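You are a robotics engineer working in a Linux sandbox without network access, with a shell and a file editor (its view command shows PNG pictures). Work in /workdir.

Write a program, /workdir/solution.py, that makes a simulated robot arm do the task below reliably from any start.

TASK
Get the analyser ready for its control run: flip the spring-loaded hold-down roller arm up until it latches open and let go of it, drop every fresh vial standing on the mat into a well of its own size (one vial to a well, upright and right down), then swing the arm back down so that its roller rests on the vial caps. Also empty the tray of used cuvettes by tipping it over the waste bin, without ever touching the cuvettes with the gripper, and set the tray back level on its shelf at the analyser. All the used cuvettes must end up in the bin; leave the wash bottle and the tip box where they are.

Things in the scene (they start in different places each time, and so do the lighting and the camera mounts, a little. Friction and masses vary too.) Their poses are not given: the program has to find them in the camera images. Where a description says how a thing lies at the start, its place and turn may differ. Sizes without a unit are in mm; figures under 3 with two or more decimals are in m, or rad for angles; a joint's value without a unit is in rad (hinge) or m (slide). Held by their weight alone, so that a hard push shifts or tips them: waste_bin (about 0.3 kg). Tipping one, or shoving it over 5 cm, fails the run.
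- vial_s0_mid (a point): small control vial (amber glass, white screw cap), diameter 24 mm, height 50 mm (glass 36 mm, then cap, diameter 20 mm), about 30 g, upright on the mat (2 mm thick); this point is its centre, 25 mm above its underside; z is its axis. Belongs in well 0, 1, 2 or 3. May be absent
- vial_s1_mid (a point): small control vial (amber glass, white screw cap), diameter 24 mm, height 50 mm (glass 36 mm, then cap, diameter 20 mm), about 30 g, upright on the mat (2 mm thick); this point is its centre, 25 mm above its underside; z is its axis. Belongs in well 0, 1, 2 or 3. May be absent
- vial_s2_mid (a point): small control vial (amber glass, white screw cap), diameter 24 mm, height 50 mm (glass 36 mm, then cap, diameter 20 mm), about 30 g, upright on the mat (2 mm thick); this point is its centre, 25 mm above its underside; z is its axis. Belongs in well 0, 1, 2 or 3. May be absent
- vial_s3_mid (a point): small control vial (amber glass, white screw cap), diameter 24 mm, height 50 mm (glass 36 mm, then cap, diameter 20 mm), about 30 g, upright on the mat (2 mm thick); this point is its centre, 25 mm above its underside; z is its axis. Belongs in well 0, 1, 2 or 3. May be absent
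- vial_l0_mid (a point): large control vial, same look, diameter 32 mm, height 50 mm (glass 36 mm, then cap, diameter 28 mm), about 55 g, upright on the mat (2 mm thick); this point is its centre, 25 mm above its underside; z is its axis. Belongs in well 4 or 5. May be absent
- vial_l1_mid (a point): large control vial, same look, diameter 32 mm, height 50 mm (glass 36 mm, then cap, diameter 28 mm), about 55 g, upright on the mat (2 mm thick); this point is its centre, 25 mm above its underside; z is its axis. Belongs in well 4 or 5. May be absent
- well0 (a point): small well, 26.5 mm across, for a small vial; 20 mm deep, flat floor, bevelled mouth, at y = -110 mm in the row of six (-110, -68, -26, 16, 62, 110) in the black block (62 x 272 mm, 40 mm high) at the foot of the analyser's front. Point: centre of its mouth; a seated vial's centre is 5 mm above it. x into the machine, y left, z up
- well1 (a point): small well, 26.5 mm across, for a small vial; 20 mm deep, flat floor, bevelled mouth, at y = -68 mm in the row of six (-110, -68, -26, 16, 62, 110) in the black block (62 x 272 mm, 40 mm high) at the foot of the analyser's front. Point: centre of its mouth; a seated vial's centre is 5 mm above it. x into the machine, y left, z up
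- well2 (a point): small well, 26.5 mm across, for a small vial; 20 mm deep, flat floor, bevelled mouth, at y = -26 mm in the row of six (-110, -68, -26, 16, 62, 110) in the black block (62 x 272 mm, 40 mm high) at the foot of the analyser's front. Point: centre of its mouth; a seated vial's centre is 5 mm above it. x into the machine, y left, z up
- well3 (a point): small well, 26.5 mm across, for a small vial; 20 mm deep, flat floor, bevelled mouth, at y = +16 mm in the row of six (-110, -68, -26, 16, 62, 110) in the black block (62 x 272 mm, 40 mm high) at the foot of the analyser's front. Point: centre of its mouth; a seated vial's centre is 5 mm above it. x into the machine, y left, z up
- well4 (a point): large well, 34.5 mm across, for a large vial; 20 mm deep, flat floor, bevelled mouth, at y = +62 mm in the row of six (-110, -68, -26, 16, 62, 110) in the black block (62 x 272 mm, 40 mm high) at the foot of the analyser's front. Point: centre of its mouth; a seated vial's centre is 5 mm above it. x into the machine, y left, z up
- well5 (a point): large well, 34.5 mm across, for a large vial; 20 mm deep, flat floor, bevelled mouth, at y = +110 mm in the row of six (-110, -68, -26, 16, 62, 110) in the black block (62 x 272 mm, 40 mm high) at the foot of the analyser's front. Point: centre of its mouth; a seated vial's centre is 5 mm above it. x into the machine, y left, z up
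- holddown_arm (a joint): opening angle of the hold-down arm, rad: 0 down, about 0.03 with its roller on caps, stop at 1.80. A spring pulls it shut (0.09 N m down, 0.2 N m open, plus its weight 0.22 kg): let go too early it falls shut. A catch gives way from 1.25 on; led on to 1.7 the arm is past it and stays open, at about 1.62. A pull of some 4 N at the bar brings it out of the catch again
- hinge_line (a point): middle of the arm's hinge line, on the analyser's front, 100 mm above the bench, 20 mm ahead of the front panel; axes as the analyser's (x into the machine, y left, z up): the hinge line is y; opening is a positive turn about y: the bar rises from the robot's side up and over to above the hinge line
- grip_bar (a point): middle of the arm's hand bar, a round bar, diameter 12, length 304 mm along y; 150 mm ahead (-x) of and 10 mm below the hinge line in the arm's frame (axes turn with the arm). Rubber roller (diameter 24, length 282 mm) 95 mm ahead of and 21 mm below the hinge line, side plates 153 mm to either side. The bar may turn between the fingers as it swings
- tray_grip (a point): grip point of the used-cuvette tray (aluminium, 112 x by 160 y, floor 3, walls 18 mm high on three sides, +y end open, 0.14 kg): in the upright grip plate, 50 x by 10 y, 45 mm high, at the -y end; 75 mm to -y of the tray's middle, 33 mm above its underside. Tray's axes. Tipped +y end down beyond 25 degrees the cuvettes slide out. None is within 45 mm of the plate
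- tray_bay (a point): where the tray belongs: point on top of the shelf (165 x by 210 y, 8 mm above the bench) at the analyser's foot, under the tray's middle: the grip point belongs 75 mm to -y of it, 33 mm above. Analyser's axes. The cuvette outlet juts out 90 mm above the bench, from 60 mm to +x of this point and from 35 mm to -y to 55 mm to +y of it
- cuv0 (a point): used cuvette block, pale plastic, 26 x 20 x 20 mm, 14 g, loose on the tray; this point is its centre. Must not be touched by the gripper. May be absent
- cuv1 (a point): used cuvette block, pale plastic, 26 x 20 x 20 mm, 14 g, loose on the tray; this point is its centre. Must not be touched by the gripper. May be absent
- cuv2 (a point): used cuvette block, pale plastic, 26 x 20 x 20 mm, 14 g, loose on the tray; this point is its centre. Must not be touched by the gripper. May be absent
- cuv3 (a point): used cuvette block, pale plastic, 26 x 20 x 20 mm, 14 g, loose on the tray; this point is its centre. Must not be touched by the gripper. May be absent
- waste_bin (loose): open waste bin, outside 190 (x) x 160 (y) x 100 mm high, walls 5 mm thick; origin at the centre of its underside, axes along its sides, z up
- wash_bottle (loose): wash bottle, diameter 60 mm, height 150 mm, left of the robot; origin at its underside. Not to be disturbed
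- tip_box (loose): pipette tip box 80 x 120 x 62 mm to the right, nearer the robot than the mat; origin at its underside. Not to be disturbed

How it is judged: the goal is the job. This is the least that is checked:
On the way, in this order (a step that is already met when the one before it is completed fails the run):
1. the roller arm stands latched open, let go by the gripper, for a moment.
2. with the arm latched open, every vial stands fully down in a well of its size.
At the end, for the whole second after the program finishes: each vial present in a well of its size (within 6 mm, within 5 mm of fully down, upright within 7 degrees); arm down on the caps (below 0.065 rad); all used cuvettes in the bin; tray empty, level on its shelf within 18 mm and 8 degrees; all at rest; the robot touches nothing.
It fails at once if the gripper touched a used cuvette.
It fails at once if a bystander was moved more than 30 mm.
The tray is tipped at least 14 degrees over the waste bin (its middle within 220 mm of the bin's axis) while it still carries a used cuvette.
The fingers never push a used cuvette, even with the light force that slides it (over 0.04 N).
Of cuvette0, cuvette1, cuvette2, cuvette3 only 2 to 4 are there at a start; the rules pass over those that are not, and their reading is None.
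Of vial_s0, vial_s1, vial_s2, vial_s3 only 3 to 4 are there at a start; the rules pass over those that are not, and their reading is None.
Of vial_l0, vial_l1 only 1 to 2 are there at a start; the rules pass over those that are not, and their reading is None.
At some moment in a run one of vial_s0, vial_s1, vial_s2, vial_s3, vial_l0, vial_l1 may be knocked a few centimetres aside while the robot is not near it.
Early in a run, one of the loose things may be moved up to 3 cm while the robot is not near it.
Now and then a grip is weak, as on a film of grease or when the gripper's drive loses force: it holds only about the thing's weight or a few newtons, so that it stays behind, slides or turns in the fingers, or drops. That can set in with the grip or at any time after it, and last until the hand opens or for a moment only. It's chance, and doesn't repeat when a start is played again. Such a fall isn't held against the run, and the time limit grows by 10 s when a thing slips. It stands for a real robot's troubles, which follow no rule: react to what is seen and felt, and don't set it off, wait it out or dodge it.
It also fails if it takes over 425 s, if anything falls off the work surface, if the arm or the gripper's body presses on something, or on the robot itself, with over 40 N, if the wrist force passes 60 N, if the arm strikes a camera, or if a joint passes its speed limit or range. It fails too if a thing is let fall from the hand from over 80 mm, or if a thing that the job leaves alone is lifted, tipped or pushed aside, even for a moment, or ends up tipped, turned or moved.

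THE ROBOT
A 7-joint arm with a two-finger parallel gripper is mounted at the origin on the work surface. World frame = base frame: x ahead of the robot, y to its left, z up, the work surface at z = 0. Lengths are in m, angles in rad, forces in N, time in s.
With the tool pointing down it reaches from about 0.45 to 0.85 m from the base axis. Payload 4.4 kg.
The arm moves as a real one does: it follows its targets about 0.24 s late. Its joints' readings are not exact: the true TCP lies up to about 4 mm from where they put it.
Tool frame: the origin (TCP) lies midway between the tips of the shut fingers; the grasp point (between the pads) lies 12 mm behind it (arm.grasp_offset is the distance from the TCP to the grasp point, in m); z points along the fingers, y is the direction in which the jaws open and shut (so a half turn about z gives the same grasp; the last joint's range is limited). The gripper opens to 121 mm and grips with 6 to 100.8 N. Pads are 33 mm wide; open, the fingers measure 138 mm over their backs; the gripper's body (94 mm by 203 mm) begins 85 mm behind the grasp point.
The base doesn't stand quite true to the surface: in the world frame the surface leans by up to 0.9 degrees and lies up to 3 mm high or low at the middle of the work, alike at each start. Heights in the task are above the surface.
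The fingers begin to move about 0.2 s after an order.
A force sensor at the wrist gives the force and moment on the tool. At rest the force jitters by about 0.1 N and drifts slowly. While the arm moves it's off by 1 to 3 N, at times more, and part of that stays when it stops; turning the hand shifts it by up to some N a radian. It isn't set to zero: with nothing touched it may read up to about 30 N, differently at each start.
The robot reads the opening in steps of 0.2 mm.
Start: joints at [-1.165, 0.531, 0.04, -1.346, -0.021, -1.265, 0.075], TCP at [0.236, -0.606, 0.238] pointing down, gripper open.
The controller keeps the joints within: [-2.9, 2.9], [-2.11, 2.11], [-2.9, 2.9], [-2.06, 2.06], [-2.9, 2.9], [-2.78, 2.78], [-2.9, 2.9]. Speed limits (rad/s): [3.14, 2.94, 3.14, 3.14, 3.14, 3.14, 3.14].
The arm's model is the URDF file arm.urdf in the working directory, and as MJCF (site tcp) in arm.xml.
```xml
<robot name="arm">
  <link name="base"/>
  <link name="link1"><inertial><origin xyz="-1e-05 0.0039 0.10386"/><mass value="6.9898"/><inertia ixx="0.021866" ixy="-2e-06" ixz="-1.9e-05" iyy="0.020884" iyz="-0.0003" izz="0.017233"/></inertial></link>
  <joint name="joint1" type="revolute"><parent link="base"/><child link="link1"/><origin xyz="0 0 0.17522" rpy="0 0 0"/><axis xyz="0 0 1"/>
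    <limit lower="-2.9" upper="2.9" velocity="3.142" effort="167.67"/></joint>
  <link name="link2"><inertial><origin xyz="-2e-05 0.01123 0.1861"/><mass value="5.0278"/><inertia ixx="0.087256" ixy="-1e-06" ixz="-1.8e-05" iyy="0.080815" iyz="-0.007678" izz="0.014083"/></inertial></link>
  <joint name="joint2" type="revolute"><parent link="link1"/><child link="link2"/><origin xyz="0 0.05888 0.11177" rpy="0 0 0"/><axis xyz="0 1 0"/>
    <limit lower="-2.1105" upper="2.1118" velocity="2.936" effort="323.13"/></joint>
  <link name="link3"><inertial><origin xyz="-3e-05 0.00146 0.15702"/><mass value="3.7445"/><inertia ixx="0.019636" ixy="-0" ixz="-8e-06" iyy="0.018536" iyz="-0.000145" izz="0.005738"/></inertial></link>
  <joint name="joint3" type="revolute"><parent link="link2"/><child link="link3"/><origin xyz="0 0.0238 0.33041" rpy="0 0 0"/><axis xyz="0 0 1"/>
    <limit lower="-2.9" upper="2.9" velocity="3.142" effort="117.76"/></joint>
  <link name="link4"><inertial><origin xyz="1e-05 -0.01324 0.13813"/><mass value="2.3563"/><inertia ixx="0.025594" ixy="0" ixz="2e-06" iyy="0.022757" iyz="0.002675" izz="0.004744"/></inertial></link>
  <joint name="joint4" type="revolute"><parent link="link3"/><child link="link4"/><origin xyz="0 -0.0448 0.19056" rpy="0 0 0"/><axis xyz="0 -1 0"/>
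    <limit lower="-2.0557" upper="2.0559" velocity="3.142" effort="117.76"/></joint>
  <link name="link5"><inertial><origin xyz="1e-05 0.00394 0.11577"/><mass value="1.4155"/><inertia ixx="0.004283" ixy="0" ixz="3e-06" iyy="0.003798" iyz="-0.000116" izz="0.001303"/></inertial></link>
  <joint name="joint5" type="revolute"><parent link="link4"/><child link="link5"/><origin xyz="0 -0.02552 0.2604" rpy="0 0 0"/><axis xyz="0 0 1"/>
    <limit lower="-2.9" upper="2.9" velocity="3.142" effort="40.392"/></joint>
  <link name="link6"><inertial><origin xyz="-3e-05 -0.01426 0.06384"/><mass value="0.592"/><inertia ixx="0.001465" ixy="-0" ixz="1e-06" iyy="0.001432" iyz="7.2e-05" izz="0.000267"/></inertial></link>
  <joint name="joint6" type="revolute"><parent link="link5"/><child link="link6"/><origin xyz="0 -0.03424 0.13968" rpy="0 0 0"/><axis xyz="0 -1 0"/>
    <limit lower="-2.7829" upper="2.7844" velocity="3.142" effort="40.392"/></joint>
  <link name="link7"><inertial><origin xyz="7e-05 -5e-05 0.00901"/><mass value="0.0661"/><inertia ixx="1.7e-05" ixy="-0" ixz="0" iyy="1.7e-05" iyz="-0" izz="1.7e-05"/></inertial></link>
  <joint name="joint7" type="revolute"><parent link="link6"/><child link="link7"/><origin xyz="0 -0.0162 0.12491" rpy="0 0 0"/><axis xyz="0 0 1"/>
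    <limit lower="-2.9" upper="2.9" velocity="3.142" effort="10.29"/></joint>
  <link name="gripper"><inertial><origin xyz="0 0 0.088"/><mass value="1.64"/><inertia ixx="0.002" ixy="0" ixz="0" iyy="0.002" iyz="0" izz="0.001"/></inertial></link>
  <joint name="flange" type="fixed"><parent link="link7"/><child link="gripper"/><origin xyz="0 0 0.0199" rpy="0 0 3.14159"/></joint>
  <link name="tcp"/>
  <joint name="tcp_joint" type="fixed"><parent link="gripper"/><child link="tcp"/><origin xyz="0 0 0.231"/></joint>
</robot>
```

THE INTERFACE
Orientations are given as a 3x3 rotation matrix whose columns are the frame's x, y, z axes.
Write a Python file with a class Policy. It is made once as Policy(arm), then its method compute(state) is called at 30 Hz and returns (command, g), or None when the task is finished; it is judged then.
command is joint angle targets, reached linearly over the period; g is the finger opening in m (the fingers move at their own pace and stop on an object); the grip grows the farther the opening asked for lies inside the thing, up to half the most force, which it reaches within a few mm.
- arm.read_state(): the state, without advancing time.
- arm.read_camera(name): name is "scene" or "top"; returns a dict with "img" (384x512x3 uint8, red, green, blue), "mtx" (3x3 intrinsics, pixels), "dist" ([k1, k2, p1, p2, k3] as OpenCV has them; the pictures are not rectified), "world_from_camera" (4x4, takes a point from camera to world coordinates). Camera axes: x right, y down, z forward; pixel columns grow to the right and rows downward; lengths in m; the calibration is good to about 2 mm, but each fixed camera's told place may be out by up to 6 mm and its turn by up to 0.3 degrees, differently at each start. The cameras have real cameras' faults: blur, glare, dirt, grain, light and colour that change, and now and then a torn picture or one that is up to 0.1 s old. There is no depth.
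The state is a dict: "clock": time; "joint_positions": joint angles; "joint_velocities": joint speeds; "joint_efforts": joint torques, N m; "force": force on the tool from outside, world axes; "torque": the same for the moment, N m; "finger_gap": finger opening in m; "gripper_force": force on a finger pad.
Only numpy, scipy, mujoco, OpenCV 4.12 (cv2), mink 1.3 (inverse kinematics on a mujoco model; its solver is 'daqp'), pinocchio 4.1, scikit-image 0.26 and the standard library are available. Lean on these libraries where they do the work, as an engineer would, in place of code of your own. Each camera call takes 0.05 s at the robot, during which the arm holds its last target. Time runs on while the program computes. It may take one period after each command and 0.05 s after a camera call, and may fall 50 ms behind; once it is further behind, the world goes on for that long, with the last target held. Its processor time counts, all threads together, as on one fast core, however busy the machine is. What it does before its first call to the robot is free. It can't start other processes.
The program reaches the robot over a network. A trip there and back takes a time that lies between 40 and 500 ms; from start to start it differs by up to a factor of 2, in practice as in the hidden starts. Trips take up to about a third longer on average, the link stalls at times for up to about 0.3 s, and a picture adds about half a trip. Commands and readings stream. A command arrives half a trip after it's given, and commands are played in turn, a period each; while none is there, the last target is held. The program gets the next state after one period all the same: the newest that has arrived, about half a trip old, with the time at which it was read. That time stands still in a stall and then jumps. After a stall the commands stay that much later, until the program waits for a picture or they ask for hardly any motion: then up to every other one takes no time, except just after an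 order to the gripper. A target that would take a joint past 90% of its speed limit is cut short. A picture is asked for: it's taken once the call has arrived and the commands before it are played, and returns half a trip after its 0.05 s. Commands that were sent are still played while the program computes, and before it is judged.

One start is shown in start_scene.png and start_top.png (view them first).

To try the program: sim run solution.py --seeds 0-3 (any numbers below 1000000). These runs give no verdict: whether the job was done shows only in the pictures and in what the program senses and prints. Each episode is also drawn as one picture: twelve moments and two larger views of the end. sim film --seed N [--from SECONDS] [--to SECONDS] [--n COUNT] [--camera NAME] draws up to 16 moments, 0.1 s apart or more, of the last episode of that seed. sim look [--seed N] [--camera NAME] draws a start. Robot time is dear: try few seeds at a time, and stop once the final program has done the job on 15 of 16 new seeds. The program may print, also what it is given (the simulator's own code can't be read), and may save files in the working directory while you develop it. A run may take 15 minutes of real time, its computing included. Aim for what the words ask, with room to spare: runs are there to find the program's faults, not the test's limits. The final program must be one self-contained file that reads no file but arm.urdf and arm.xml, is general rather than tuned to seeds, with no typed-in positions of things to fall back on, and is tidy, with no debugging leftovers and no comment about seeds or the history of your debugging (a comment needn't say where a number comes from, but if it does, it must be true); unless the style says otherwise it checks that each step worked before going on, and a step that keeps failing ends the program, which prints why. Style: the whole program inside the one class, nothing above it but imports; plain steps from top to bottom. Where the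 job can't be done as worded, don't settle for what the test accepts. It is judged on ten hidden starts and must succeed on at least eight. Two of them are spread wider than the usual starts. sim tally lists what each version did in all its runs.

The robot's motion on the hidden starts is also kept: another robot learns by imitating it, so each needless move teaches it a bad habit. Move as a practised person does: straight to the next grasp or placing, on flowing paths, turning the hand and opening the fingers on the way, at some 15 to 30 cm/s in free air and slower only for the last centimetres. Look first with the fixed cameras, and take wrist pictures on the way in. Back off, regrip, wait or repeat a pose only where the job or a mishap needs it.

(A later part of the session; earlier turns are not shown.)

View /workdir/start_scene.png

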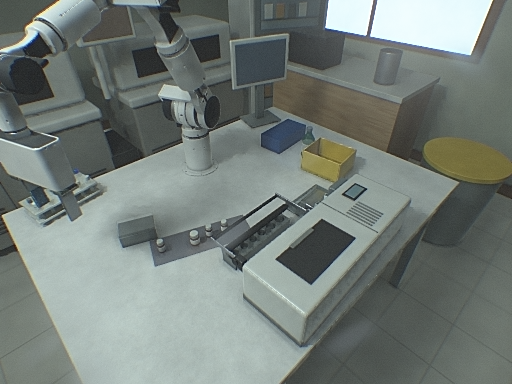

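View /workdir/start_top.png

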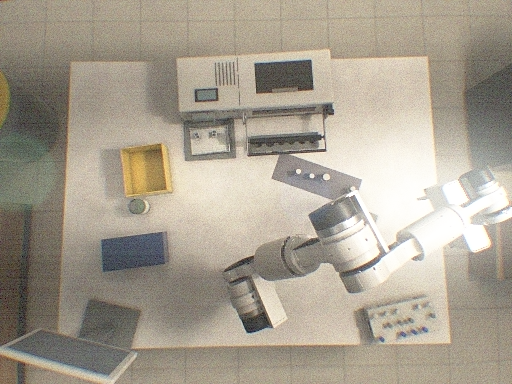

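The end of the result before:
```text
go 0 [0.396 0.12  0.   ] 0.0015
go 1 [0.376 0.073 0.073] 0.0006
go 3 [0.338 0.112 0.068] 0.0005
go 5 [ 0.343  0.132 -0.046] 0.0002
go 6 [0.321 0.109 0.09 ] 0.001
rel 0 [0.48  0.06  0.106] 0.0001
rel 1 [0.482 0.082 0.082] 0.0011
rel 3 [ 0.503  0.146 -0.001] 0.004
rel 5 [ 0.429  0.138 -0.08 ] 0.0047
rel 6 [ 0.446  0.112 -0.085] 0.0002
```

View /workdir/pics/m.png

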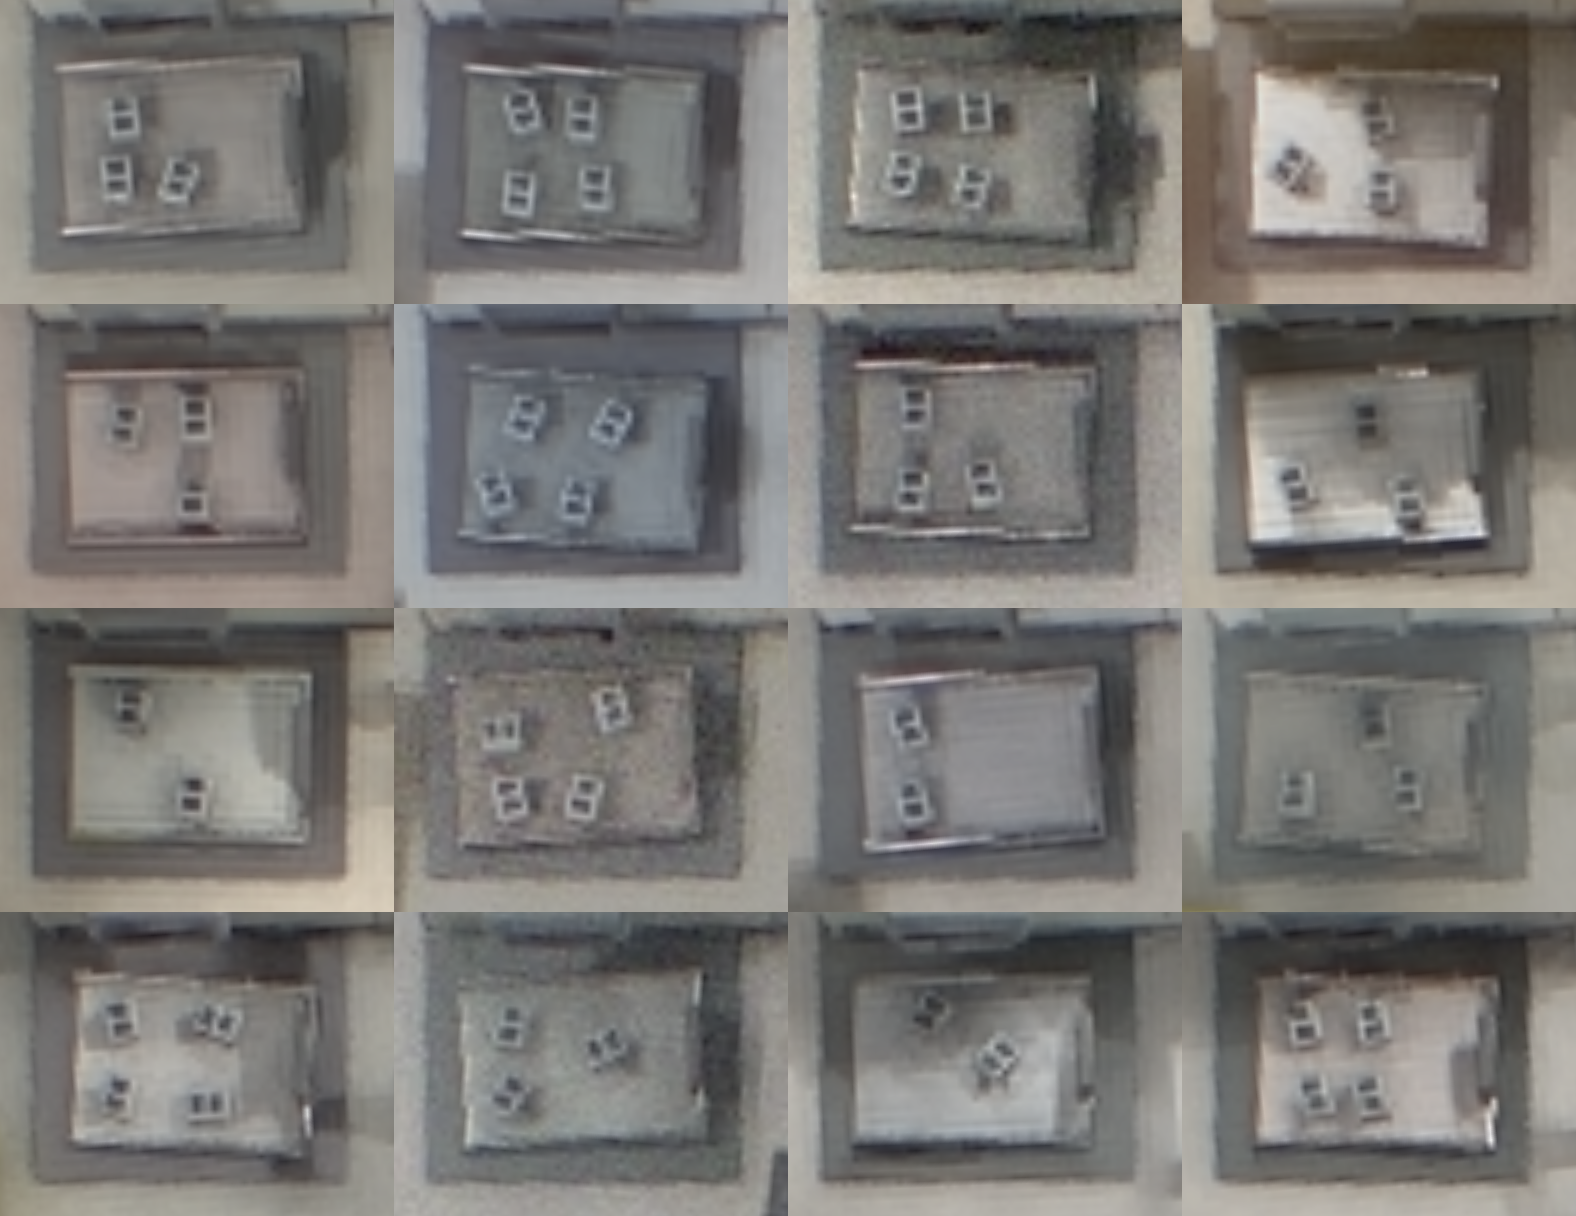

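```bash
cd /workdir/dev; cat > head.py <<'E'
import cv2
import mink
import mujoco
import numpy as np
from scipy.ndimage import convolve1d, maximum_filter
from scipy.optimize import least_squares
from scipy.spatial.transform import Rotation


class Policy:
    """Loads the control vials into the analyser and empties its cuvette tray.

    Places are in the analyser's frame, which the cameras find at the start: the origin is on the
    bench under the middle of the hinge line, x points into the machine, y left and z up.
    A hand pose is [x, y, z, yaw, roll, pitch, finger gap] of the TCP. With all three angles zero
    the fingers point down and the jaws move along y.
    """

    PERIOD = 1 / 30
    FAST, NEAR, SLOW = 0.27, 0.10, 0.05             # hand speeds, m/s
    TURN_RATE = 1.5                                 # rad/s
    TRIES = 4
    BENCH_LEAN = (-0.003, -0.009, 0.0)              # measured, as a rotation vector in the world

    ROW_X, BLOCK_TOP, WELL_DEPTH = -0.095, 0.040, 0.020
    SMALL, LARGE = 0.024, 0.032                     # vial diameters
    WELLS = {0.110: LARGE, 0.062: LARGE, 0.016: SMALL, -0.026: SMALL, -0.068: SMALL, -0.110: SMALL}
    MAT_TOP, VIAL_HEIGHT = 0.002, 0.050
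    BAR, ROLLER = (-0.150, -0.010), (-0.095, -0.021)    # x and z from the hinge line, arm down
    HINGE_Z, LATCHED, ON_CAPS = 0.100, 1.62, 0.03
    BAY = np.array([-0.065, 0.305, 0.008])

    class GiveUp(Exception):
        """A step keeps failing."""

    def __init__(self, arm):
        self.arm = arm
        model = mujoco.MjModel.from_xml_path("arm.xml")
        self.ordered, self.measured = mink.Configuration(model), mink.Configuration(model)
        self.reach = mink.FrameTask("tcp", "site", 1.0, 0.5)
        self.elbow_up = mink.PostureTask(model, [0, 0, 0.02, 0, 0, 0, 0], gain=0.05)
        self.elbow_up.set_target(np.zeros(7))
        self.limits = [mink.ConfigurationLimit(model),
                       mink.VelocityLimit(model, {f"joint{i}": 2.2 for i in range(1, 8)})]
        self.state = None
        self.hand = None                            # the hand pose ordered last
        self.origin, self.axes = None, None         # the analyser's frame in the world
        self.cameras = {}                           # name: corrected (place, axes) in that frame
        self.offset = np.zeros(3)                   # true TCP less the TCP by the joint readings
        self.offset_cov = np.eye(3) * 0.004 ** 2
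        self.arm_angle = 0.0
        self.vials = []                             # those still to be loaded
        self.free_wells = dict(self.WELLS)
        self.steps = self.job()

    def compute(self, state):
        self.state = state
        try:
            return next(self.steps, None)
        except self.GiveUp as reason:
            print("Stopped:", reason)
            return None

E
cat > see.py <<'E'
    # ------------------------------------------------------------------ pictures

    def picture(self, name):
        """A picture with its camera's corrected place, and the robot's state when it was taken."""
        view = dict(self.arm.read_camera(name), name=name)
        self.state = self.arm.read_state()
        view["joints"] = self.state["joint_positions"]
        view["arm_angle"] = self.arm_angle
        view["img"] = view["img"].astype(np.float32)
        view["grey"] = view["img"] @ np.float32([0.25, 0.5, 0.25])
        if name == "top":
            view["mtx"] = view["mtx"] * [[1.0066, 1, 1], [1, 1.0066, 1], [1, 1, 1]]
        told = view["world_from_camera"]
        view["place"], view["axes"] = self.cameras.get(name, (told[:3, 3], told[:3, :3]))
        return view

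    @staticmethod
    def project(view, points):
        local = (points - view["place"]) @ view["axes"]
        flat = local[..., :2] / local[..., 2:]
        r2 = flat[..., :1] ** 2 + flat[..., 1:] ** 2
        k1, k2, _, _, k3 = view["dist"]
        return flat * (1 + r2 * (k1 + r2 * (k2 + r2 * k3))) * np.diag(view["mtx"])[:2] + view["mtx"][:2, 2]

    @staticmethod
    def unproject(view, pixel, height):
        flat = cv2.undistortPoints(np.array([[pixel]], float), view["mtx"], view["dist"])[0, 0]
        ray = view["axes"] @ [*flat, 1]
        return view["place"] + ray * (height - view["place"][2]) / ray[2]

    @staticmethod
    def sample(image, pixels):
        return cv2.remap(image, pixels.astype(np.float32), None, cv2.INTER_LINEAR, borderMode=cv2.BORDER_REPLICATE)

    @staticmethod
    def turned(yaw):
        return Rotation.from_euler("z", yaw).as_matrix()

    def visible(self, view, points, with_gripper=True):
        """Which points neither the robot nor the hold-down arm hides, both taken as capsules."""
        tcp, axes = self.hand_frame(view["joints"])
        links = (self.measured.data.xpos - self.origin) @ self.axes
        across = self.measured.data.xmat.reshape(-1, 3, 3)[:, :, 1] @ self.axes
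        capsules = [(links[2], links[3], 0.07), (links[3], links[4], 0.08),
                    (links[4] - 0.02 * across[4], links[4] + 0.12 * across[4], 0.075),
                    (links[4], links[5], 0.04), (links[5], links[6], 0.052),
                    (links[6] - 0.03 * across[6], links[6] + 0.07 * across[6], 0.05),
                    (links[6], links[7], 0.04), (links[7], tcp - 0.25 * axes[:, 2], 0.03)]
        if with_gripper:
            capsules += [(tcp + axes @ [0, -0.075, z], tcp + axes @ [0, 0.075, z], 0.036) for z in (-0.14, -0.175, -0.21)]
            capsules += [(tcp + axes @ [x, y, 0], tcp + axes @ [x, y, -0.11], 0.011)
                         for x in (-0.009, 0.009) for y in (-0.022, 0.022)]
            side = np.array([0, 0.153, 0])
            bar, roller = (self.on_arm(part, view["arm_angle"]) for part in (self.BAR, self.ROLLER))
            hinge = np.array([0, 0, self.HINGE_Z])
            capsules += [(bar - side, bar + side, 0.008), (roller - side, roller + side, 0.014),
                         (hinge - side, bar - side, 0.013)]
        start, end, radius = map(np.array, zip(*capsules))
        rays = view["place"] - points
        rays /= np.linalg.norm(rays, axis=1, keepdims=True)
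        rays = rays[:, None]
        ahead, along = start - points[:, None], np.broadcast_to(end - start, (len(points), len(start), 3))
        flat_ahead, flat_along = (v - (v * rays).sum(2, keepdims=True) * rays for v in (ahead, along))
        share = np.clip(-(flat_ahead * flat_along).sum(2) / (flat_along ** 2).sum(2), 0, 1)[..., None]
        in_front = ((ahead + share * along) * rays).sum(2) > 0
        return ~(in_front & (np.linalg.norm(flat_ahead + share * flat_along, axis=2) < radius)).any(1)

    # ------------------------------------------------------------------ edge models
    # A model has one row per point: place, direction of its edge, kind. Seen from above, kind 1 is
    # brighter to the right of the direction, kind -1 is darker there, and kind 2 is a dark line.

    @staticmethod
    def line(start, end, count, kind):
        start, span = np.array(start), np.subtract(end, start)
        places = start + np.outer(np.linspace(0.1, 0.9, count), span)
        return np.c_[places, np.tile(span / np.linalg.norm(span), (count, 1)), np.full(count, kind)]

    def rectangle(self, x0, x1, y0, y1, z, count, kind):
        """Its sides in the order -y, +x, +y, -x; kind 1 is dark inside."""
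        corners = [(x0, y0, z), (x1, y0, z), (x1, y1, z), (x0, y1, z)]
        return np.vstack([self.line(corners[i - 4], corners[i - 3], count, kind) for i in range(4)])

    def edge_normals(self, view, places, directions):
        pixels = self.project(view, places)
        along = self.project(view, places + 0.001 * directions) - pixels
        return pixels, along[:, ::-1] * [-1, 1] / np.linalg.norm(along, axis=1, keepdims=True)

    def search_outline(self, view, model, xs, ys, yaws):
        """The (x, y, yaw) on a grid at which the model's edges match best, and a score up to 1."""
        smooth = cv2.GaussianBlur(np.log(view["grey"] + 12), (0, 0), 1.2)
        slope = np.dstack(np.gradient(smooth)[::-1])
        slope /= np.sqrt((slope ** 2).sum(2, keepdims=True) + 0.03 ** 2)
        shifts = np.array(np.meshgrid(xs, ys, 0.0)).reshape(3, -1).T
        best = (None, -1)
        for yaw in yaws:
            places, directions = model[:, :3] @ self.turned(yaw).T, model[:, 3:6] @ self.turned(yaw).T
            _, normals = self.edge_normals(view, places + shifts.mean(0), directions)
            found = self.sample(slope, self.project(view, places + shifts[:, None]))
            scores = np.einsum("spk,pk->s", found, normals * model[:, 6:]) / len(model)
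            if scores.max() > best[1]:
                best = (np.array([*shifts[scores.argmax(), :2], yaw]), scores.max())
        return best

    def find_edges(self, view, places, directions, kinds, reach):
        """Each model point's edge within `reach` pixels: its pixel, its normal and a weight."""
        pixels, normals = self.edge_normals(view, places, directions)
        steps = np.arange(-reach - 1.5, reach + 1.51, 0.25)
        across = pixels[:, None] + normals[:, None] * steps[:, None]
        along = (normals[:, ::-1] * [1, -1])[:, None]
        profile = np.mean([self.sample(view["grey"], across + k * along) for k in (-0.8, 0, 0.8)], axis=0)
        rise = profile[:, 9:-3] - profile[:, 3:-9]
        dip = (profile[:, 12:] + profile[:, :-12]) / 2 - profile[:, 6:-6]
        strength = np.where(kinds[:, None] == 2, dip, rise * kinds[:, None])
        peak = strength.argmax(1)
        inner = np.clip(peak, 1, strength.shape[1] - 2)
        left, top, right = (strength[np.arange(len(peak)), inner + k] for k in (-1, 0, 1))
        shift = steps[6 + inner] + 0.125 * (left - right) / np.minimum(left - 2 * top + right, -1e-6) * (peak == inner)
        return pixels + normals * shift[:, None], normals, np.clip(top / 12, 0, 1) * (peak == inner)

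    # ------------------------------------------------------------------ the analyser and the hand

    def analyser_model(self, camera):
        """Edges of the analyser, arm down, that a camera sees. The lid's were measured in pictures."""
        lid, x, z = 0.151, self.ROW_X, self.BLOCK_TOP
        hatch = self.rectangle(0.074, 0.1947, -0.1114, 0.1087, lid, 14, 1)
        parts = [hatch[:45], hatch[53:], self.rectangle(0.054, 0.105, 0.2518, 0.3425, lid + 0.001, 6, 1),
                 self.line((0.03, 0.1726, lid), (0.22, 0.1726, lid), 8, 2),
                 self.line((-0.15, -0.15, 0.089), (-0.15, 0.15, 0.089), 16, 2)]
        parts += [self.line((0.11, y, lid), (0.2, y, lid), 3, 2) for y in 0.1874 + 0.0139 * np.arange(6)]
        if camera == "top":
            block = self.rectangle(x - 0.031, x + 0.031, -0.136, 0.136, z, 10, 1)
            shelf = self.rectangle(-0.1475, 0.0175, 0.2009, 0.4109, self.BAY[2], 8, 1)
            parts += [block[:4], block[10:20], block[26:], shelf[:6], shelf[18:]]
        angles = np.radians(np.linspace(130, 230, 3) if camera == "top" else np.linspace(-110, 110, 7))
        cos, sin, one = np.cos(angles), np.sin(angles), np.ones_like(angles)
        for y, size in list(self.WELLS.items())[:6 if camera == "top" else 5]:
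            radius = size / 2 + 0.00225
            parts.append(np.c_[x + radius * cos, y + radius * sin, z * one, -sin, cos, 0 * one, one])
        return np.vstack(parts)

    def find_analyser(self, views):
        """Fits the analyser's frame and a correction of each camera to both pictures at once."""
        outline = np.vstack([self.rectangle(0.074, 0.1947, -0.1114, 0.1087, 0.151, 5, 1),
                             self.rectangle(0.054, 0.105, 0.2518, 0.3425, 0.152, 3, 1),
                             self.rectangle(-0.1475, 0.0175, 0.2009, 0.4109, self.BAY[2], 3, 1)[6:]])
        rough, score = self.search_outline(views[1], outline, np.arange(0.5, 0.85, 0.008),
                                           np.arange(-0.45, 0.2, 0.008), np.arange(-0.36, 0.37, 0.04))
        if score < 0.5:
            return False
        models = [self.analyser_model(view["name"]) for view in views]
        lean = Rotation.from_rotvec(self.BENCH_LEAN)
        spread = np.tile([0.0035] * 3 + [0.002] * 3 + [0.3], 2)

        def unpack(fit):
            """fit: x, y, yaw, then for each camera its shift, its turn and how far its edges bleed."""
            origin = lean.apply([fit[0] - 0.6, fit[1], 0]) + [0.6, 0, 0]
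            axes = lean.as_matrix() @ self.turned(fit[2])
            for view, error in zip(views, fit[3:].reshape(2, 7)):
                told = view["world_from_camera"]
                view["place"] = (told[:3, 3] + error[:3] - origin) @ axes
                view["axes"] = axes.T @ told[:3, :3] @ cv2.Rodrigues(error[3:6])[0]
            return origin, axes

        def misfit(fit, edges):
            unpack(fit)
            misses = [(((self.project(view, model[:, :3]) - pixels) * normals).sum(1) + bleed * (model[:, 6] == 1)) * weights / 0.2
                      for view, model, (pixels, normals, weights), bleed in zip(views, models, edges, fit[9::7])]
            misses = np.concatenate(misses)
            return np.r_[misses / (1 + (misses / 2) ** 2) ** 0.35, fit[3:] / spread]

        fit = np.r_[rough, np.zeros(14)]
        for reach, kinds in ((6, [1]), (3, [1]), (1.5, [1, 2]), (1.5, [1, 2])):
            unpack(fit)
            edges = [self.find_edges(view, model[:, :3], model[:, 3:6], model[:, 6], reach) for view, model in zip(views, models)]
            for (_, _, weights), model in zip(edges, models):
                weights *= np.isin(model[:, 6], kinds) & ((model[:, 2] > 0.15) | (reach < 6))
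            result = least_squares(misfit, fit, args=(edges,), x_scale=np.r_[[0.003] * 3, spread], ftol=1e-3, max_nfev=12)
            fit = result.x
        matched = (abs(result.fun[:-14]) < 2) & (np.concatenate([e[2] for e in edges]) > 0.2)
        self.dbg = fit, score, [part.mean() for part in np.split(matched, [len(models[0])])]
        if min(part.mean() for part in np.split(matched, [len(models[0])])) < 0.6:
            return False
        self.origin, self.axes = unpack(fit)
        self.cameras = {view["name"]: (view["place"], view["axes"]) for view in views}
        return True

    def on_arm(self, part, angle):
        """Middle of the bar or the roller at an opening angle."""
        cos, sin = np.cos(angle), np.sin(angle)
        return np.array([part[0] * cos + part[1] * sin, 0, self.HINGE_Z - part[0] * sin + part[1] * cos])

    def hand_frame(self, joints):
        """The TCP and the tool's axes for these joint readings."""
        self.measured.update(joints)
        frame = self.measured.get_transform_frame_to_world("tcp", "site")
        return (frame.translation() - self.origin) @ self.axes + self.offset, self.axes.T @ frame.rotation().as_matrix()

    # ------------------------------------------------------------------ vials

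    def draw_vial(self, view, middle, axis, size, corner, width):
        """How much of each pixel of a square patch is cap top, cap side, label and amber glass."""
        zoom = 5
        side = np.cross(axis, [0.6, 0.0, 0.8])
        side /= np.linalg.norm(side)
        angles = np.linspace(0, 2 * np.pi, 20, endpoint=False)[:, None]
        ring = np.cos(angles) * side + np.sin(angles) * np.cross(axis, side)
        bands = [(-0.025, -0.019, size, 4), (-0.019, 0.002, size, 3), (0.002, 0.011, size, 4),
                 (0.011, 0.025, size - 0.004, 2), (0.025, 0.025, size - 0.004, 1)]
        if (view["place"] - middle) @ axis < 0:
            bands = bands[-2::-1] + [(-0.025, -0.025, size, 4)]
        labels = np.zeros((width * zoom, width * zoom), np.uint8)
        for low, high, diameter, label in bands:
            points = middle + np.vstack([ring * diameter / 2 + axis * level for level in (low, high)])
            fine = (self.project(view, points) - corner + 0.5) * zoom - 0.5
            cv2.fillConvexPoly(labels, cv2.convexHull(np.round(fine * 16).astype(np.int32)), label, shift=4)
        shares = np.dstack([labels == k for k in (1, 2, 3, 4)]).astype(np.float32)
        return cv2.GaussianBlur(cv2.resize(shares, (width, width), interpolation=cv2.INTER_AREA), (0, 0), 0.55)

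    def fit_vial(self, view, middle, axis, size):
        """Slides a drawn vial, its colours left free, onto the picture; None if it is no vial."""
        width = 30
        corner = np.round(self.project(view, middle) - width / 2).astype(int)
        if min(corner) < 0 or min(view["grey"].shape[::-1] - corner) < width:
            return None
        patch = view["img"][corner[1]:corner[1] + width, corner[0]:corner[0] + width]
        patch = 0.5 * patch + 0.5 * view["grey"][corner[1]:corner[1] + width, corner[0]:corner[0] + width, None]
        centre = self.project(view, middle)
        step = np.array([self.unproject(view, centre + d, middle[2]) - middle for d in np.eye(2)])
        grid = np.dstack(np.meshgrid(np.arange(width), np.arange(width))) + corner - centre
        clear = self.visible(view, middle + grid[::2, ::2].reshape(-1, 2) @ step).reshape(width // 2, -1)
        clear = clear.repeat(2, 0).repeat(2, 1)
        for _ in range(5):
            shares = self.draw_vial(view, middle, axis, size, corner, width)
            cover = shares.sum(2)
            outside = ((cv2.dilate(cover, np.ones((3, 3))) < 0.3) & clear).astype(np.float32)
            blur = [cv2.GaussianBlur(image, (0, 0), 1.5) for image in (patch * outside[..., None], outside)]
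            ground = (blur[0] + 1e-4 * np.median(patch, (0, 1))) / (blur[1][..., None] + 1e-4)
            used = (cover > 0.03) & clear
            cap = shares[..., :2].sum(2)
            if cap[clear].sum() < 0.7 * cap.sum() or cover[clear].sum() < 0.45 * cover.sum():
                return None
            rest = patch - ground * (1 - cover[..., None])
            usual = self.VIAL_COLOURS * (rest[used] * (shares @ self.VIAL_COLOURS)[used]).sum() / ((shares @ self.VIAL_COLOURS)[used] ** 2).sum()
            colours = usual + np.linalg.solve(shares[used].T @ shares[used] + 0.3 * np.eye(4), shares[used].T @ (rest - shares @ usual)[used])
            drawn = shares @ colours
            miss = (rest - drawn)[used]
            slopes = [np.gradient(drawn, axis=k) - ground * np.gradient(cover, axis=k)[..., None] for k in (1, 0)]
            shift = np.linalg.lstsq(np.stack([s[used].ravel() for s in slopes], 1), -miss.ravel(), rcond=None)[0]
            middle = middle + np.clip(0.8 * shift, -1, 1) @ step
            if np.linalg.norm(shift) < 0.05:
                break
        score = 1 - (miss ** 2).sum() / ((patch - ground)[used] ** 2).sum()
        light = colours.mean(1)
        return {"middle": middle, "axis": axis, "size": size, "score": score, "light": light, "clear": cover[clear].sum()/cover.sum()}

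    VIAL_COLOURS = np.float32([[1, 1, 1], [0.72, 0.72, 0.72], [0.7, 0.7, 0.68], [0.36, 0.29, 0.23]])

    def find_vials(self, view):
        """The vials that a picture shows standing in front of the well block."""
        up, height = np.array([0, 0, 1.0]), self.MAT_TOP + self.VIAL_HEIGHT / 2
        area = self.project(view, np.array([[x, y, height] for x, y in ((-0.36, -0.46), (-0.14, -0.46), (-0.14, 0.26), (-0.36, 0.26))]))
        inside = cv2.fillConvexPoly(np.zeros(view["grey"].shape, np.uint8), area.round().astype(np.int32), 1)
        middle = np.array([-0.22, -0.1, height])
        matches = []
        for size in (self.SMALL, self.LARGE):
            shares = self.draw_vial(view, middle, up, size, self.project(view, middle) - 12, 25)
            cover = shares.sum(2)
            for ground in (0.5, 0.9):
                template = shares @ self.VIAL_COLOURS.mean(1) + ground * (1 - cover)
                mask = cv2.dilate(np.float32(cover > 0.4), np.ones((3, 3)))
                match = cv2.matchTemplate(view["grey"], template, cv2.TM_CCOEFF_NORMED, mask=mask)
                matches.append(np.pad(np.nan_to_num(match, posinf=0), 12) * inside)
        match = np.max(matches, axis=0)
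        rows, columns = np.nonzero((match == maximum_filter(match, 7)) & (match > 0.4))
        found = []
        for i in np.argsort(-match[rows, columns])[:16]:
            middle = self.unproject(view, (columns[i], rows[i]), height)
            fits = [self.fit_vial(view, middle, up, size) for size in (self.SMALL, self.LARGE)]
            if any(fits):
                found.append(dict(max(filter(None, fits), key=lambda vial: vial["score"]), ncc=match[rows[i], columns[i]], both=[f and round(float(f['score']),2) for f in fits]))
        return found
E
cat > off.py <<'E'
import os,sys,time,pickle,numpy as np,cv2
os.chdir('/workdir'); np.set_printoptions(linewidth=220,suppress=True,precision=2)
cv2.setNumThreads(1)
from u import loadlog,save
def policy(src=None):
    ns={}; exec(src or open('/workdir/solution.py').read(),ns); return ns['Policy']
class Arm:
    def read_camera(s,n): return s.f[n]
    def read_state(s): return s.st
def start(P,seed,k=0):
    d=pickle.load(open('/workdir/data/s%d.pkl'%seed,'rb')); a=Arm(); a.f={c:d[c][k] for c in ('scene','top')}; a.st=d['st']
    p=P(a); return p,[p.picture(c) for c in ('scene','top')]
E
cat > t1.py <<'E'
src=open('head.py').read()+open('see.py').read()+"\n    def job(s): yield\n"
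from off import *
P=policy(src)
for s in range(16):
    p,v=start(P,s); t=time.process_time(); ok=p.find_analyser(v); t1=time.process_time()
    print('SEED',s,ok,p.dbg[0][:3]*1e3,np.array(p.dbg[1]),np.array(p.dbg[2]),'t %.2f'%(t1-t))
    for w in v:
        t=time.process_time(); F=p.find_vials(w); print(' ',w['name'],'t %.2f'%(time.process_time()-t))
        for f in sorted(F,key=lambda f:-f['score'])[:7 if s<8 else 0]: print('     ',f['middle'][:2]*1e3,f['size'],f['both'],'ncc %.2f clear %.2f'%(f['ncc'],f['clear']),f['light'].round())
E
OMP_NUM_THREADS=1 python t1.py
```

```text
SEED 0 True [ 654.58 -183.81  -80.94] 0.9497129658157143 [0.97 0.92] t 0.38
  scene t 1.03
      [-326.57 -204.08] 0.024 [0.87, 0.85] ncc 0.63 clear 1.00 [137. 106.  79.  82.]
      [-314.73 -321.57] 0.024 [0.85, 0.82] ncc 0.65 clear 1.00 [107.  72.  64.  69.]
      [-181.71 -183.31] 0.024 [0.82, 0.47] ncc 0.82 clear 1.00 [214.  83.  94.  63.]
      [-220.76 -262.05] 0.032 [0.77, 0.8] ncc 0.58 clear 1.00 [157.  99. 100. 101.]
      [-192.13 -239.1 ] 0.032 [0.68, 0.76] ncc 0.85 clear 1.00 [207.  94. 101.  73.]
      [-271.52 -285.14] 0.032 [0.75, 0.75] ncc 0.66 clear 1.00 [112.  76.  65.  77.]
      [-202.24  -71.44] 0.024 [0.73, 0.43] ncc 0.74 clear 0.61 [227.  63.  83.  50.]
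  top t 1.37
      [-188.64 -237.96] 0.032 [0.87, 0.94] ncc 0.78 clear 1.00 [180. 157. 212.  43.]
      [-198.99  -70.36] 0.024 [0.92, 0.77] ncc 0.80 clear 1.00 [198. 135. 203.  68.]
      [-187.99 -127.93] 0.024 [0.92, 0.74] ncc 0.80 clear 1.00 [186. 166. 223.  30.]
      [-184.2   -18.34] 0.032 [0.87, 0.92] ncc 0.85 clear 1.00 [193. 118. 200.  65.]
      [-178.18 -182.19] 0.024 [0.91, 0.66] ncc 0.80 clear 1.00 [191. 121. 172.  50.]
      [-197.55   35.8 ] 0.024 [0.89, 0.71] ncc 0.82 clear 1.00 [204. 100. 187.  56.]
      [-188.27 -454.94] 0.032 [0.54, 0.76] ncc 0.76 clear 1.00 [148. 147. 146. 142.]
SEED 1 True [ 663.84 -147.98   71.69] 0.9626851370273652 [0.98 0.93] t 0.43
  scene t 1.01
      [-265.57    2.91] 0.024 [0.84, 0.32] ncc 0.72 clear 1.00 [209.  71.  80.  66.]
      [-357.68 -247.39] 0.032 [0.73, 0.78] ncc 0.71 clear 1.00 [101.  53.  49.  52.]
      [-267.63 -110.51] 0.032 [0.71, 0.75] ncc 0.85 clear 1.00 [158.  85.  73.  49.]
      [-303.02 -227.45] 0.032 [0.59, 0.73] ncc 0.68 clear 1.00 [151. 110.  73.  75.]
      [-355.35  154.64] 0.032 [0.48, 0.68] ncc 0.63 clear 1.00 [203. 196. 190. 189.]
      [-272.28 -167.58] 0.024 [0.61, 0.42] ncc 0.82 clear 1.00 [138.  68.  70.  47.]
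      [-268.  -215.2] 0.024 [0.57, 0.49] ncc 0.79 clear 1.00 [135.  94.  71.  46.]
  top t 1.11
      [-353.29 -399.04] 0.032 [0.9, 0.94] ncc 0.64 clear 1.00 [175. 173. 172. 168.]
      [-262.83    3.09] 0.024 [0.89, 0.66] ncc 0.84 clear 1.00 [202. 105. 209.  61.]
      [-326.5  -360.11] 0.024 [0.43, -0.76] ncc 0.65 clear 1.00 [163. 150. 135. 134.]
      [-193.36  265.79] 0.032 [-0.89, 0.12] ncc 0.62 clear 1.00 [215. 211. 219. 199.]
      [-303.55 -415.41] 0.032 [-0.49, 0.1] ncc 0.64 clear 1.00 [170. 168. 169. 161.]
      [-251.85  135.61] 0.032 [-1.4, -0.01] ncc 0.62 clear 1.00 [216. 205. 217. 199.]
      [-167.81 -344.51] 0.032 [-0.91, -0.04] ncc 0.65 clear 1.00 [146. 144. 142. 136.]
SEED 2 True [ 646.32 -179.71  -65.17] 0.9315011617780437 [0.97 0.94] t 0.58
  scene t 1.45
      [-326.38 -333.03] 0.032 [0.88, 0.89] ncc 0.75 clear 1.00 [98. 70. 56. 60.]
      [-272.25 -172.39] 0.032 [0.86, 0.86] ncc 0.73 clear 1.00 [182.  92.  94.  92.]
      [-318.85 -287.63] 0.032 [0.8, 0.86] ncc 0.71 clear 1.00 [103.  69.  58.  61.]
      [-354.8  -379.76] 0.024 [0.84, 0.78] ncc 0.72 clear 1.00 [164. 114. 112. 110.]
      [-142.5 -212.9] 0.024 [0.82, 0.81] ncc 0.69 clear 1.00 [175. 159. 149. 151.]
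      [-217.56  -44.77] 0.024 [0.78, 0.43] ncc 0.69 clear 0.65 [204.  64.  53.  37.]
      [-212.83  109.07] 0.024 [0.63, 0.5] ncc 0.65 clear 0.61 [185.  79.  65.  67.]
  top t 1.26
      [-215.52  -44.27] 0.024 [0.93, 0.68] ncc 0.87 clear 1.00 [192. 102. 125.  49.]
      [-193.02  122.06] 0.024 [0.93, 0.93] ncc 0.88 clear 1.00 [193. 158. 150. 237.]
      [-214.13    9.82] 0.024 [0.91, 0.69] ncc 0.91 clear 1.00 [189. 123. 162.  48.]
      [-223.84  -99.  ] 0.024 [0.86, 0.57] ncc 0.87 clear 1.00 [185. 130. 159.  25.]
      [-304.04 -358.78] 0.032 [0.6, 0.72] ncc 0.67 clear 0.70 [147. 141. 124. 130.]
      [-163.58  -59.89] 0.032 [0.57, 0.57] ncc 0.57 clear 0.94 [138. 105.  93. 105.]
      [-176.11 -121.34] 0.032 [-0.08, 0.31] ncc 0.58 clear 1.00 [150.  92.  89. 108.]
SEED 3 True [ 631.56 -150.59   14.1 ] 0.8802740968817373 [0.88 0.91] t 0.66
  scene t 1.13
      [-179.96 -244.61] 0.024 [0.85, 0.82] ncc 0.71 clear 1.00 [162. 140. 140. 137.]
      [-317.18 -361.96] 0.032 [0.8, 0.83] ncc 0.66 clear 1.00 [159. 113. 110. 112.]
      [-203.14  -43.96] 0.032 [0.73, 0.81] ncc 0.70 clear 0.60 [221.  44.  82.  51.]
      [-285.91 -218.09] 0.032 [0.8, 0.81] ncc 0.60 clear 1.00 [133. 117.  95.  96.]
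      [-305.23 -332.8 ] 0.024 [0.79, 0.77] ncc 0.67 clear 1.00 [105.  73.  69.  74.]
      [-261.53 -323.09] 0.032 [0.66, 0.76] ncc 0.61 clear 1.00 [97. 80. 71. 69.]
      [-254.45 -305.88] 0.032 [0.7, 0.71] ncc 0.60 clear 1.00 [120.  94.  81.  88.]
  top t 1.18
      [-185.09  115.16] 0.024 [0.93, 0.93] ncc 0.90 clear 1.00 [206. 196. 130. 246.]
      [-197.7   -45.61] 0.024 [0.91, 0.9] ncc 0.87 clear 1.00 [200. 192. 117. 223.]
      [-202.14   61.88] 0.024 [0.91, 0.66] ncc 0.90 clear 1.00 [213. 116. 108.  46.]
      [-192.79    5.9 ] 0.024 [0.91, 0.65] ncc 0.88 clear 1.00 [203. 129. 139.  54.]
      [-201.23 -102.74] 0.024 [0.88, 0.67] ncc 0.87 clear 1.00 [188. 116. 156.  69.]
      [-242.86 -327.35] 0.024 [0.77, 0.76] ncc 0.69 clear 1.00 [153. 133. 115. 110.]
      [-179.56 -201.05] 0.024 [0.74, 0.72] ncc 0.68 clear 1.00 [159. 170. 117. 150.]
SEED 4 True [648.89 -66.71  -0.16] 0.9530240587397241 [0.97 0.92] t 0.49
  scene t 1.28
      [-256.67 -305.7 ] 0.024 [0.9, 0.59] ncc 0.83 clear 1.00 [214.  95. 111.  44.]
      [-351.73 -347.8 ] 0.032 [0.6, 0.84] ncc 0.70 clear 1.00 [156.  61.  66.  69.]
      [-247.11 -410.63] 0.032 [0.77, 0.77] ncc 0.67 clear 1.00 [211. 204. 199. 197.]
      [-235.52 -198.23] 0.024 [0.7, 0.68] ncc 0.85 clear 1.00 [203. 118.  90.  43.]
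      [-349.77 -295.61] 0.024 [0.65, 0.58] ncc 0.66 clear 1.00 [143.  61.  59.  54.]
      [-260.51 -101.15] 0.024 [0.65, 0.61] ncc 0.64 clear 1.00 [183. 183. 102.  94.]
      [-213.82  -31.19] 0.024 [0.65, 0.5] ncc 0.72 clear 0.58 [194. 103. 133.  51.]
  top t 1.23
      [-212.61  -31.48] 0.024 [0.91, 0.71] ncc 0.87 clear 1.00 [195. 125. 185.  35.]
      [-234.32 -140.06] 0.024 [0.88, 0.65] ncc 0.83 clear 1.00 [187. 106. 139.  62.]
      [-215.59 -339.63] 0.024 [0.61, 0.18] ncc 0.66 clear 0.78 [165.  94.  88. 130.]
      [-160.64 -296.56] 0.032 [-0.04, 0.45] ncc 0.69 clear 1.00 [179. 178. 178. 166.]
      [-206.57 -320.03] 0.024 [0.25, 0.16] ncc 0.64 clear 0.82 [175. 120. 105. 111.]
      [-166.1  -102.01] 0.032 [0.06, 0.24] ncc 0.64 clear 0.98 [159.  80.  94. 110.]
      [-139.2 -210.2] 0.032 [-0.41, 0.22] ncc 0.70 clear 1.00 [179. 179. 180. 164.]
SEED 5 True [ 661.67 -155.33  -35.19] 0.9434442948780082 [0.94 0.97] t 0.50
  scene t 1.12
      [-325.24 -205.99] 0.024 [0.87, 0.86] ncc 0.63 clear 1.00 [116.  79.  57.  47.]
      [-254.5    62.27] 0.024 [0.85, 0.63] ncc 0.73 clear 1.00 [191.  85.  75.  30.]
      [-351.59 -320.94] 0.024 [0.84, 0.79] ncc 0.63 clear 1.00 [120.  70.  55.  59.]
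      [-233.74  -51.47] 0.024 [0.73, 0.49] ncc 0.75 clear 0.91 [183.  75.  80.  44.]
      [-292.75 -298.37] 0.032 [0.67, 0.72] ncc 0.69 clear 1.00 [96. 64. 57. 53.]
      [-202.86   72.05] 0.032 [0.51, 0.72] ncc 0.70 clear 0.64 [182.  86.  93.  90.]
      [-255.06    6.01] 0.032 [0.46, 0.64] ncc 0.70 clear 1.00 [182.  63.  61.  44.]
  top t 1.21
      [-250.34    6.85] 0.032 [0.94, 0.95] ncc 0.90 clear 1.00 [220. 123. 187.  68.]
      [-218.48 -214.04] 0.024 [0.95, None] ncc 0.85 clear 0.53 [205. 144. 189. 104.]
      [-202.11 -288.24] 0.032 [0.84, 0.91] ncc 0.65 clear 1.00 [190. 189. 190. 182.]
      [-249.21   63.13] 0.024 [0.9, 0.6] ncc 0.86 clear 1.00 [240. 154. 231.  43.]
      [-230.18  -51.3 ] 0.024 [0.9, 0.71] ncc 0.81 clear 1.00 [220. 170. 248.  44.]
      [-230.86 -105.46] 0.024 [0.88, 0.64] ncc 0.84 clear 1.00 [210. 128. 145.  87.]
      [-304.61 -432.9 ] 0.032 [0.56, 0.67] ncc 0.74 clear 1.00 [192. 189. 187. 181.]
SEED 6 True [ 643.91 -100.02  -15.28] 0.9526865159065819 [0.95 0.95] t 1.33
  scene t 1.33
      [-158.53 -290.24] 0.032 [0.81, 0.93] ncc 0.80 clear 1.00 [257. 132. 125.  62.]
      [-159.67 -345.2 ] 0.024 [0.9, 0.44] ncc 0.81 clear 1.00 [262. 128. 121.  67.]
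      [-326.35 -377.03] 0.024 [0.88, 0.84] ncc 0.67 clear 1.00 [187. 115.  99. 104.]
      [-280.23 -344.92] 0.032 [0.8, 0.85] ncc 0.72 clear 1.00 [230.  94.  95.  99.]
      [-193.68 -238.37] 0.032 [0.71, 0.77] ncc 0.78 clear 1.00 [254. 122. 115.  65.]
      [-222.68  -80.38] 0.024 [0.77, 0.55] ncc 0.65 clear 0.73 [219.  95. 105.  90.]
      [-203.49 -188.84] 0.024 [0.76, 0.6] ncc 0.74 clear 1.00 [247. 104. 103.  69.]
  top t 1.33
      [-156.75 -290.01] 0.032 [0.92, 0.94] ncc 0.90 clear 1.00 [187. 128. 148.  42.]
      [-189.35 -239.74] 0.024 [0.91, 0.9] ncc 0.90 clear 1.00 [193. 182.  78. 215.]
      [-215.98 -130.28] 0.024 [0.9, 0.63] ncc 0.87 clear 1.00 [197.  83. 126.  64.]
      [-222.75  -79.31] 0.024 [0.88, 0.67] ncc 0.87 clear 1.00 [183.  90. 120.  77.]
      [-202.21 -187.93] 0.024 [0.87, 0.63] ncc 0.81 clear 1.00 [199. 121. 166.  55.]
      [-157.82 -345.43] 0.024 [0.87, 0.6] ncc 0.82 clear 1.00 [183. 153. 153.  55.]
      [-316.49 -391.28] 0.024 [0.81, 0.79] ncc 0.62 clear 0.85 [183. 128. 120. 111.]
SEED 7 True [ 652.2  -150.89  -44.21] 0.9629254859546064 [0.95 0.87] t 1.46
  scene t 1.21
      [-179.71 -271.34] 0.024 [0.86, 0.55] ncc 0.84 clear 1.00 [124.  81.  94.  29.]
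      [-185.87 -216.29] 0.024 [0.8, 0.56] ncc 0.75 clear 1.00 [115.  73.  82.  32.]
      [-319.25 -210.47] 0.024 [0.78, 0.71] ncc 0.62 clear 1.00 [93. 66. 50. 55.]
      [-228.02  -54.16] 0.024 [0.75, 0.49] ncc 0.64 clear 0.76 [128.  42.  48.  62.]
      [-205.18 -157.15] 0.024 [0.74, 0.67] ncc 0.84 clear 1.00 [129.  72.  84.  25.]
      [-226.97 -113.11] 0.032 [0.54, 0.66] ncc 0.75 clear 0.75 [99. 48. 27. 45.]
      [-356.77 -294.54] 0.024 [0.59, 0.48] ncc 0.59 clear 1.00 [89. 58. 58. 56.]
  top t 1.18
      [-198.77 -158.14] 0.032 [0.95, 0.97] ncc 0.97 clear 0.70 [191.  92. 110.  57.]
      [-234.4    -2.92] 0.032 [0.91, 0.93] ncc 0.92 clear 1.00 [200.  43. 166.  19.]
      [-220.26 -108.96] 0.024 [0.92, 0.6] ncc 0.91 clear 0.97 [208.  98. 135.  53.]
      [-223.28  -53.03] 0.024 [0.92, 0.64] ncc 0.91 clear 1.00 [204.  87. 129.  64.]
      [-178.53 -215.47] 0.024 [0.92, 0.61] ncc 0.96 clear 0.99 [192. 100.  95.  76.]
      [-195.5   102.08] 0.032 [0.14, 0.87] ncc 0.70 clear 1.00 [182. 178. 176. 161.]
      [-171.12 -269.44] 0.024 [0.84, 0.55] ncc 0.90 clear 1.00 [179.  87. 126.  65.]
SEED 8 True [649.26 -91.24  45.41] 0.9604437083494326 [0.91 0.91] t 1.22
  scene t 1.12
  top t 1.13
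SEED 9 True [ 671.47 -182.14   42.59] 0.9196610125442808 [0.99 0.91] t 1.37
  scene t 1.11
  top t 1.18
SEED 10 True [ 665.44 -185.02  -57.99] 0.9291242985604979 [0.99 0.93] t 1.42
  scene t 1.32
  top t 1.22
SEED 11 True [ 638.42 -172.86  -71.97] 0.9481239495337557 [0.91 0.9 ] t 1.49
  scene t 1.35
  top t 1.24
SEED 12 True [ 645.36 -147.02  -53.19] 0.9352589651736807 [0.94 0.93] t 1.21
  scene t 1.30
  top t 1.16
SEED 13 True [ 666.35 -179.35   77.23] 0.9536994215319732 [0.93 0.93] t 1.18
  scene t 1.21
  top t 1.25
SEED 14 True [ 633.56 -276.23  -14.49] 0.8505409288365767 [0.97 0.84] t 1.01
  scene t 1.30
  top t 1.30
SEED 15 True [ 653.26 -154.52  -73.83] 0.9581580910328755 [0.97 0.91] t 1.21
  scene t 1.35
  top t 1.36
```

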